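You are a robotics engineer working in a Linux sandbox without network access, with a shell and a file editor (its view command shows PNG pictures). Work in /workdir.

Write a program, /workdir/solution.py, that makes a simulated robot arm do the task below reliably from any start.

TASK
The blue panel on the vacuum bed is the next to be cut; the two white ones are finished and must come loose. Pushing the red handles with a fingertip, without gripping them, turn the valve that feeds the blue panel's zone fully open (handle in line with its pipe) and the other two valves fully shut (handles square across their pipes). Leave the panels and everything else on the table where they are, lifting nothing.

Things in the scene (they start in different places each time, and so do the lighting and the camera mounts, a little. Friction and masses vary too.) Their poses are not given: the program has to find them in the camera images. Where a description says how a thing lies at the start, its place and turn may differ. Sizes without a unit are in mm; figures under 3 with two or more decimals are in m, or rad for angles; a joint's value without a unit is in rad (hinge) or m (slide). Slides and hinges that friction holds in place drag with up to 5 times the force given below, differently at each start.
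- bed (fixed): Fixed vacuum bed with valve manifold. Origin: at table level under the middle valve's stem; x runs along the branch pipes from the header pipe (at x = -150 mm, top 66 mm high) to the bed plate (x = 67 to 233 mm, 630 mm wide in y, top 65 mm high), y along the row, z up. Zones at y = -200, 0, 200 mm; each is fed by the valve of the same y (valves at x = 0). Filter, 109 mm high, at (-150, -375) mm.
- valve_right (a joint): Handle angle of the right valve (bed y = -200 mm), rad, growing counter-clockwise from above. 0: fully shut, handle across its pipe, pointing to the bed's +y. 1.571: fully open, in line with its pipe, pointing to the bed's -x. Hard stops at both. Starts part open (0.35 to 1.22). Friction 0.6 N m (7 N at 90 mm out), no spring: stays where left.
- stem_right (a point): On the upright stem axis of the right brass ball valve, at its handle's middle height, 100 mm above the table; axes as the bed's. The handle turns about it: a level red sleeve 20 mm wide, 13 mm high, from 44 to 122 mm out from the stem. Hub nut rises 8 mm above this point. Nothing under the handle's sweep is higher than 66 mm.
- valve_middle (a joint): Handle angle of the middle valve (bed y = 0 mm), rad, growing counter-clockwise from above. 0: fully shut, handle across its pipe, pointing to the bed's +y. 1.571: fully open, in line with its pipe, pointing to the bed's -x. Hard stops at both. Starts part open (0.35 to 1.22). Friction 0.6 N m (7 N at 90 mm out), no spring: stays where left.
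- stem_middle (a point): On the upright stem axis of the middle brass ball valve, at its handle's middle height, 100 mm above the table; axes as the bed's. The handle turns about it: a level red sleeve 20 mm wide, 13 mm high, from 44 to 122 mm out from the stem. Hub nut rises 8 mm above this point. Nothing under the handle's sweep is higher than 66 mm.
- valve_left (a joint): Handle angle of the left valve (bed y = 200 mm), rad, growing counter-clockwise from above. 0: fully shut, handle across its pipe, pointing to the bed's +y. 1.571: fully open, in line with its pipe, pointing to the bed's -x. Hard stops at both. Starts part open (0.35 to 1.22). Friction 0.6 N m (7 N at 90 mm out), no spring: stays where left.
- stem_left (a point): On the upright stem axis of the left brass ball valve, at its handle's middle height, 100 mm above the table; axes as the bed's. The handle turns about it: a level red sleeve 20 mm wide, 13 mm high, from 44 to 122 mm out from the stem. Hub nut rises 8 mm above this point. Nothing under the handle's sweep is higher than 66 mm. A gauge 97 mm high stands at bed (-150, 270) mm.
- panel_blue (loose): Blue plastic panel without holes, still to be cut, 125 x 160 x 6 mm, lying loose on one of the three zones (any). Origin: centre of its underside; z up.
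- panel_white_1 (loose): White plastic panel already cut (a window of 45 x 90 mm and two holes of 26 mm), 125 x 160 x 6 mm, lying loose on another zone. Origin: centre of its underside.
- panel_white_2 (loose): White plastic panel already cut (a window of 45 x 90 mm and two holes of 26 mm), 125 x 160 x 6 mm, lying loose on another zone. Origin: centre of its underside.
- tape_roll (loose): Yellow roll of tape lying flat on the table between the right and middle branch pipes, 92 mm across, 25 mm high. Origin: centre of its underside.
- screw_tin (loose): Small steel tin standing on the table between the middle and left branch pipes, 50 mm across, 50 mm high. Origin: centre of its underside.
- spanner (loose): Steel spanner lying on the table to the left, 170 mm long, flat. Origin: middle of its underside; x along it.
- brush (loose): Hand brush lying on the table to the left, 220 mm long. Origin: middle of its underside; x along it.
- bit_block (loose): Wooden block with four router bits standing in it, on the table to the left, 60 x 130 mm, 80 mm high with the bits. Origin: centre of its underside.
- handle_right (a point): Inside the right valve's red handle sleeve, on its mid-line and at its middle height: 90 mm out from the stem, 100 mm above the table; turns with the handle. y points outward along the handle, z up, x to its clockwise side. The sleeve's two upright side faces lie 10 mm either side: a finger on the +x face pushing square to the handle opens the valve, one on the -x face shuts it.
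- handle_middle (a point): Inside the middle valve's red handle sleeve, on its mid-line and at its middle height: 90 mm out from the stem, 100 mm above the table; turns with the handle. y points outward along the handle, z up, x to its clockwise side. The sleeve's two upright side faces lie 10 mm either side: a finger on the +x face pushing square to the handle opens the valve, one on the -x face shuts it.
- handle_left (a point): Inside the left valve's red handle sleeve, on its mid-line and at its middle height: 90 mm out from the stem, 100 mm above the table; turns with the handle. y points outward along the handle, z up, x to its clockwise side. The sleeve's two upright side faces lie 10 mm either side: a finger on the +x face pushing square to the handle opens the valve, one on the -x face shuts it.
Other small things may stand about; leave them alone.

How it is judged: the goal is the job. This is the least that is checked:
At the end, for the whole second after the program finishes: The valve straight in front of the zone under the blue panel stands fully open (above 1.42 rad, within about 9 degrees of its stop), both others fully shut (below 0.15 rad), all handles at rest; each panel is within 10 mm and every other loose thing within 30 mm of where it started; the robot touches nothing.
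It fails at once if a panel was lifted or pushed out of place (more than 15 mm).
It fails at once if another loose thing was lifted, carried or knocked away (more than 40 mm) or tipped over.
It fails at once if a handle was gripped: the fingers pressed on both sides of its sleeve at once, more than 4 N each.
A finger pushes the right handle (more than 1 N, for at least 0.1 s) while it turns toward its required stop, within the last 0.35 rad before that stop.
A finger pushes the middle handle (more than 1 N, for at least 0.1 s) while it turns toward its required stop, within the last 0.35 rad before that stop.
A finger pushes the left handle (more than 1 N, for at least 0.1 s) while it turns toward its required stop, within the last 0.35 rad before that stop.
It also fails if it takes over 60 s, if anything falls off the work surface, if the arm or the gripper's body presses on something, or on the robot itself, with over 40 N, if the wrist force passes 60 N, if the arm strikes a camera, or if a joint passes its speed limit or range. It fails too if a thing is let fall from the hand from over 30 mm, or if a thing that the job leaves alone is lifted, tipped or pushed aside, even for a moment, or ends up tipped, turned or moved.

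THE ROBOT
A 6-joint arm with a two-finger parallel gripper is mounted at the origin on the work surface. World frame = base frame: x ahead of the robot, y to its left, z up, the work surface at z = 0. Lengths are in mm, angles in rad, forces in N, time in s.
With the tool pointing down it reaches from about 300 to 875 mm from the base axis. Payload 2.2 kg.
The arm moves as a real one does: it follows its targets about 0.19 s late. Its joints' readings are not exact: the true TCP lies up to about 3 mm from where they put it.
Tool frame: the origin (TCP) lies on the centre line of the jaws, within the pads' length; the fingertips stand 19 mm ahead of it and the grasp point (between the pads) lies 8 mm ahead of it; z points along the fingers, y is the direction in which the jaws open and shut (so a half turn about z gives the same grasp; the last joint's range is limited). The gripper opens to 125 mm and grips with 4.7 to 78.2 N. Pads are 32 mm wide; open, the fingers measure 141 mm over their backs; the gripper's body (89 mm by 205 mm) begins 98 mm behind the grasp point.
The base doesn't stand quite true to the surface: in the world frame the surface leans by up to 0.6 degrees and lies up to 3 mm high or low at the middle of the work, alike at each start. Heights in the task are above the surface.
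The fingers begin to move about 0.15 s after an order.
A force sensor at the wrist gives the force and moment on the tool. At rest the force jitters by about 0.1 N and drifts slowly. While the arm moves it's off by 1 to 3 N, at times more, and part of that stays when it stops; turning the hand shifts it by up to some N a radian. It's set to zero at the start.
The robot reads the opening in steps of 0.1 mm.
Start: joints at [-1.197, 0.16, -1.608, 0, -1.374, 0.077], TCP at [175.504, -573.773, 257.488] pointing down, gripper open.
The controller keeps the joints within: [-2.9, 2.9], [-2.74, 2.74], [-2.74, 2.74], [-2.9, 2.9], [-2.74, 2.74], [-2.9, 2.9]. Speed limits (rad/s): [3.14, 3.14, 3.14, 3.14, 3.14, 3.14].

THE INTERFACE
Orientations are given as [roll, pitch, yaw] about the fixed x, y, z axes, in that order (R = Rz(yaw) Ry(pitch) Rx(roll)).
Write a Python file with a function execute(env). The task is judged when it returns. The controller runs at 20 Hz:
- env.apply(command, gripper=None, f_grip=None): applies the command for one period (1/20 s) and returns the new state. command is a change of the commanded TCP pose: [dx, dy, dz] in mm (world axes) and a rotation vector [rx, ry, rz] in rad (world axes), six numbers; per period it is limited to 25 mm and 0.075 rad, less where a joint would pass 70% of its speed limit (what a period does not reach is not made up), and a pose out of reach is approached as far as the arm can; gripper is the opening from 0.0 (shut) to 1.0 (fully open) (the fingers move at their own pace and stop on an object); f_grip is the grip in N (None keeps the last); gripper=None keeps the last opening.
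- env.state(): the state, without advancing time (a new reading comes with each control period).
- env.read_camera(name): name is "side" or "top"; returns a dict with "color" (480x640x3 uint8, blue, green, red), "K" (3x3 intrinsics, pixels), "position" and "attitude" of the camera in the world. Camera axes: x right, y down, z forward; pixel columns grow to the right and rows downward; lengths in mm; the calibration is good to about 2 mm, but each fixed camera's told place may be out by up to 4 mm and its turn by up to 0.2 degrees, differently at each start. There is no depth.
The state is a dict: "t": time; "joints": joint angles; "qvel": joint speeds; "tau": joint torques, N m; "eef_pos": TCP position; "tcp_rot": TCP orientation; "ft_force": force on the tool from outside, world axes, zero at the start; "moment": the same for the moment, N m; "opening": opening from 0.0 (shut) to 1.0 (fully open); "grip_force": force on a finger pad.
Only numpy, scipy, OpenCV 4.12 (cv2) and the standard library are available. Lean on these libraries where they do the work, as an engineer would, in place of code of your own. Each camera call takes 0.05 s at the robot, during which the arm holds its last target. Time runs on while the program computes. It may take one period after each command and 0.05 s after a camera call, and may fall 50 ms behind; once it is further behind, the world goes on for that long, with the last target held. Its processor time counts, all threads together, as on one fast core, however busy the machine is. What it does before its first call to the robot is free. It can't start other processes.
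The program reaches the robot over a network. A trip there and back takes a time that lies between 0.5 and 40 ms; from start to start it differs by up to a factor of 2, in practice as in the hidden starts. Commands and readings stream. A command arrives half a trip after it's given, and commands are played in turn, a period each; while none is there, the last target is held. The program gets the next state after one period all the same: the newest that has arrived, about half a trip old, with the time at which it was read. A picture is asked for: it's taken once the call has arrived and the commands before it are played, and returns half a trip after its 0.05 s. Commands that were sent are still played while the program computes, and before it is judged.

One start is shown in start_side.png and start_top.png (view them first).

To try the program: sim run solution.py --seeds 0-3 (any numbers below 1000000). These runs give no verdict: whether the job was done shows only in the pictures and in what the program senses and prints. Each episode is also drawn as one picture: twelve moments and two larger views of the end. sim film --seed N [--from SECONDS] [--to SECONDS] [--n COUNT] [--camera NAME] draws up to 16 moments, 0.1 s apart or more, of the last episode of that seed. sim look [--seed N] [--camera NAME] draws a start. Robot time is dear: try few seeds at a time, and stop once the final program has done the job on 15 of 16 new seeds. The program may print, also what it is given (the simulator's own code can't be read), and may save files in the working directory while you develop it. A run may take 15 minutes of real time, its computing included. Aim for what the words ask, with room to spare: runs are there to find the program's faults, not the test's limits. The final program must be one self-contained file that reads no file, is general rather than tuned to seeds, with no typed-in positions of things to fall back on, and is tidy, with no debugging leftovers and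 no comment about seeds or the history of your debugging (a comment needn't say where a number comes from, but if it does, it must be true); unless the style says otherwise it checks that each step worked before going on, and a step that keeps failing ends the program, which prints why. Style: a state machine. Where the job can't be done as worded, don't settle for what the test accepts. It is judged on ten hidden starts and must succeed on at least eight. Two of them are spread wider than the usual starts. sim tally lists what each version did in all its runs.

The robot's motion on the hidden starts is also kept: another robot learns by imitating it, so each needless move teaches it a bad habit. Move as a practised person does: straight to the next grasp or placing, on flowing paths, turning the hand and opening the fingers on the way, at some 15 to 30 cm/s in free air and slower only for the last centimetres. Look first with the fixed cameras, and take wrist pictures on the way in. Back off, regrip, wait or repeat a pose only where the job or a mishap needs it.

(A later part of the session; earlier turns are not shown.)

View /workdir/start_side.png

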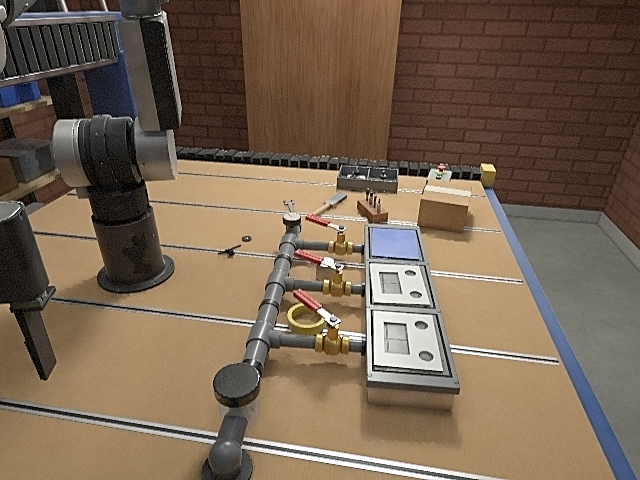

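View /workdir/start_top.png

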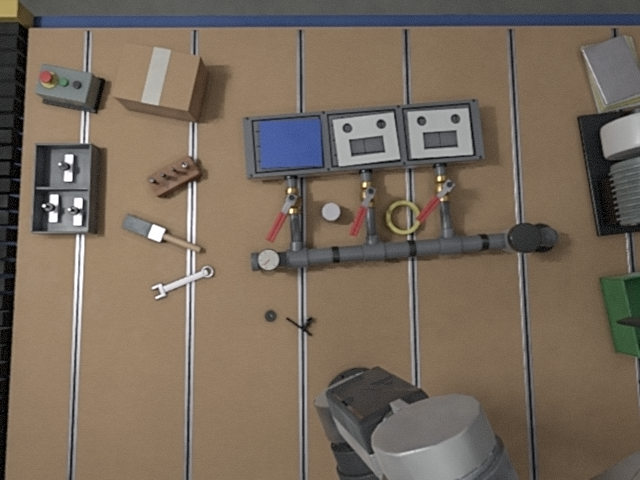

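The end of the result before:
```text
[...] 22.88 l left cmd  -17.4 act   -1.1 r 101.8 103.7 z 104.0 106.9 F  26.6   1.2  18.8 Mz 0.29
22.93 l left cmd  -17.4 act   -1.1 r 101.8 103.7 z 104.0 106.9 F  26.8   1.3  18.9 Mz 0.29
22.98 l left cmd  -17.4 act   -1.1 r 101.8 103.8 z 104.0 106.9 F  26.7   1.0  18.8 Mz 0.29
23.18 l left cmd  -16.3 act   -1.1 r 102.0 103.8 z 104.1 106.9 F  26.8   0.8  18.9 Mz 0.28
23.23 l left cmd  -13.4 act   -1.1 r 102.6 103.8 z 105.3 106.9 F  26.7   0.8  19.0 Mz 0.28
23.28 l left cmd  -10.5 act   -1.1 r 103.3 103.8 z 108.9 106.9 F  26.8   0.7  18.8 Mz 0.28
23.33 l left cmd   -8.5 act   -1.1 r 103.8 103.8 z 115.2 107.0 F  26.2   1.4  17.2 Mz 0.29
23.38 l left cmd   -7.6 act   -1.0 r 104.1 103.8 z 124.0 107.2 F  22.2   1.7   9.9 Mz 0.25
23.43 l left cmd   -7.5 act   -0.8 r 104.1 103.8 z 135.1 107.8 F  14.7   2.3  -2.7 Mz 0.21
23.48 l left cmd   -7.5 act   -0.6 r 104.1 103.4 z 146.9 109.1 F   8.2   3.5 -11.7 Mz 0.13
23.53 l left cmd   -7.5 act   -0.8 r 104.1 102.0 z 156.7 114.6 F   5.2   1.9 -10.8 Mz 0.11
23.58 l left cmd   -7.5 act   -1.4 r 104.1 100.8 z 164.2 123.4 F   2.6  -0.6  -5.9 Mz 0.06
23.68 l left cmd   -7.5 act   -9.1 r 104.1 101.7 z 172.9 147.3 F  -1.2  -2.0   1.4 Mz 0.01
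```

View /workdir/pics/film_5_0.png

```bash
cd /workdir; cat > v.py <<'E'
import pickle,cv2,numpy as np,sys
d=pickle.load(open(sys.argv[1],'rb'))
S=[cv2.resize(s['color'][130:370,200:440],None,fx=2.5,fy=2.5,interpolation=cv2.INTER_CUBIC) for i,n,s in d['shots'][2:] if n=='side']
T=[cv2.resize(s['color'][60:360,220:520],None,fx=2,fy=2) for i,n,s in d['shots'][2:] if n=='top']
cv2.imwrite('m2.png',np.vstack([np.hstack(S[::2]),np.hstack(S[1::2]),np.hstack(T)]))
for i,n,s in d['shots'][2:]:
    st=d['log'][i-1][1];print(n,st['tcp_rot'].round(4),st['joints'].round(2),st['ft_force'].round(1),st['moment'].round(2),st['opening'],st['grip_force'])
print([round(s['opening'],2) for u,s in d['log'][:50]])
E
python3 v.py data/run_3265_974.pkl
```

View /workdir/m2.png

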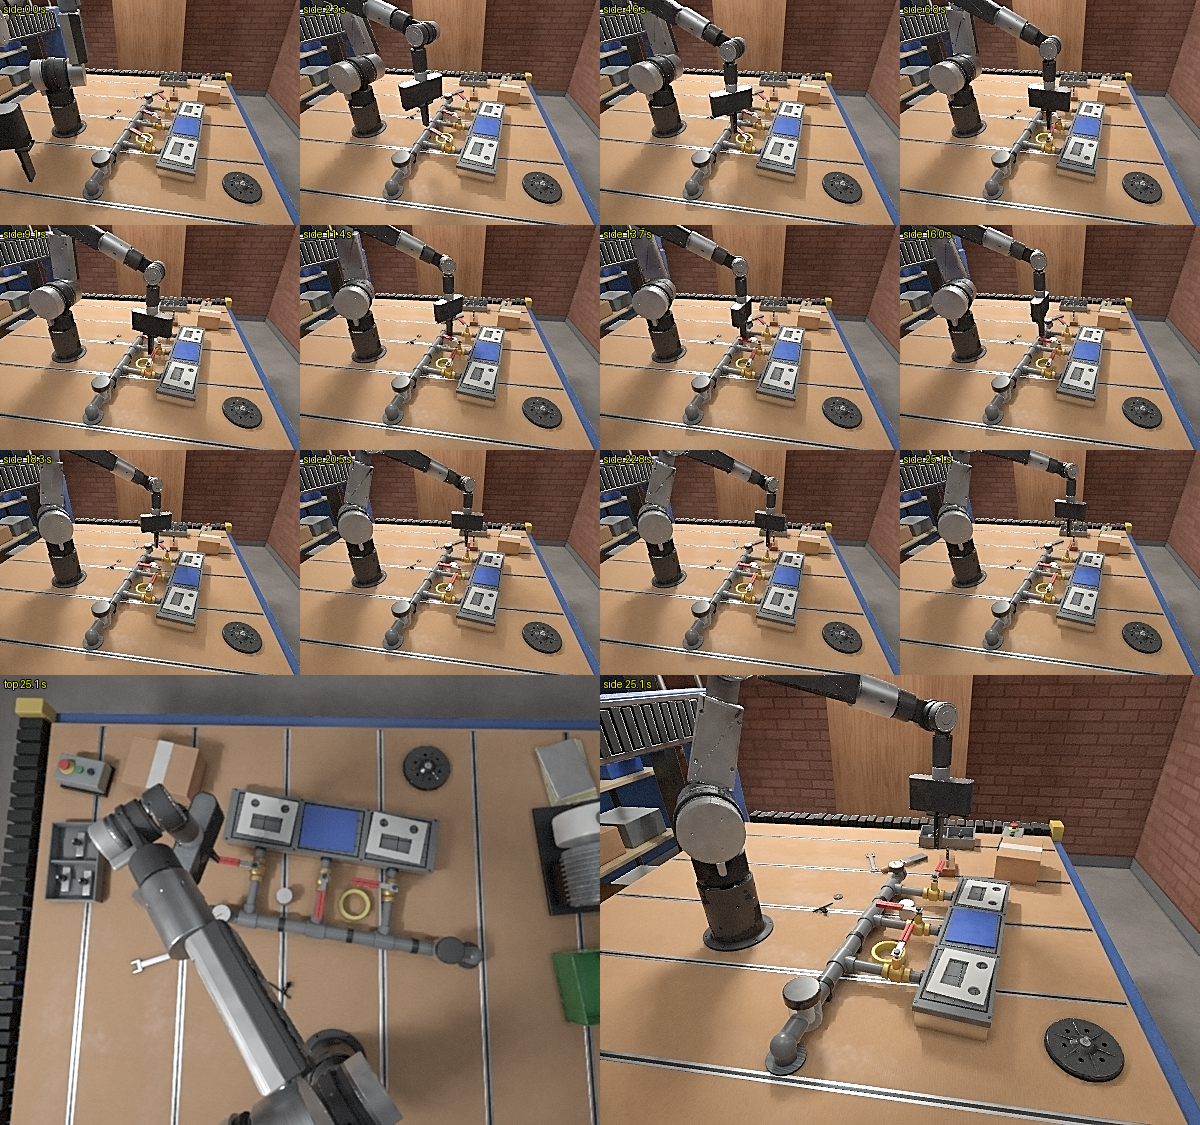

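```text
side [ 3.1403 -0.0081 -0.6067] [-0.22 -0.15 -2.21 -0.   -1.07  0.39] [-3.6 -0.6 -0.1] [0.01 0.13 0.03] 0.00403870761356366 0.0
side [ 3.1011 -0.0142 -1.871 ] [-0.03  0.1  -1.97 -0.   -1.11  1.84] [-25.    6.2  26.2] [2.12 6.72 0.3 ] 0.0032309660908509275 15.28982793650357
top [ 3.1011 -0.0142 -1.871 ] [-0.03  0.1  -1.97 -0.   -1.11  1.84] [-25.    6.2  26.2] [2.12 6.72 0.3 ] 0.0032309660908509275 15.28982793650357
side [ 3.1409 -0.0078 -0.5669] [ 0.34 -0.   -2.07 -0.01 -1.07  0.91] [-4.2 -0.6 -0.4] [0.02 0.16 0.02] 0.00403870761356366 0.0
side [-3.1179 -0.0155 -0.0314] [ 0.23 -0.12 -2.18  0.02 -1.06  0.26] [-4.1 27.7 -3.9] [ 7.59 -0.3  -0.25] 0.0032309660908509275 15.120636360661592
top [-3.1179 -0.0155 -0.0314] [ 0.23 -0.12 -2.18  0.02 -1.06  0.26] [-4.1 27.7 -3.9] [ 7.59 -0.3  -0.25] 0.0032309660908509275 15.120636360661592
side [ 3.1408 -0.0069 -1.0697] [ 0.64  0.21 -1.84 -0.01 -1.09  1.71] [-1.3  0.1 -0.1] [0.03 0.06 0.01] 0.00403870761356366 0.0
side [ 3.1099 -0.0182 -1.8835] [ 0.6   0.43 -1.57  0.02 -1.18  2.48] [-26.2   5.1  18.8] [1.77 7.08 0.29] 0.0032309660908509275 15.547116649977397
top [ 3.1099 -0.0182 -1.8835] [ 0.6   0.43 -1.57  0.02 -1.18  2.48] [-26.2   5.1  18.8] [1.77 7.08 0.29] 0.0032309660908509275 15.547116649977397
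[1.0, 1.0, 1.0, 0.98, 0.91, 0.81, 0.71, 0.6, 0.49, 0.38, 0.27, 0.16, 0.06, 0.02, 0.01, 0.0, 0.0, 0.0, 0.0, 0.0, 0.0, 0.0, 0.0, 0.0, 0.0, 0.0, 0.0, 0.0, 0.0, 0.0, 0.0, 0.0, 0.0, 0.0, 0.0, 0.0, 0.0, 0.0, 0.0, 0.0, 0.0, 0.0, 0.0, 0.0, 0.0, 0.0, 0.0, 0.0, 0.0, 0.0]
```

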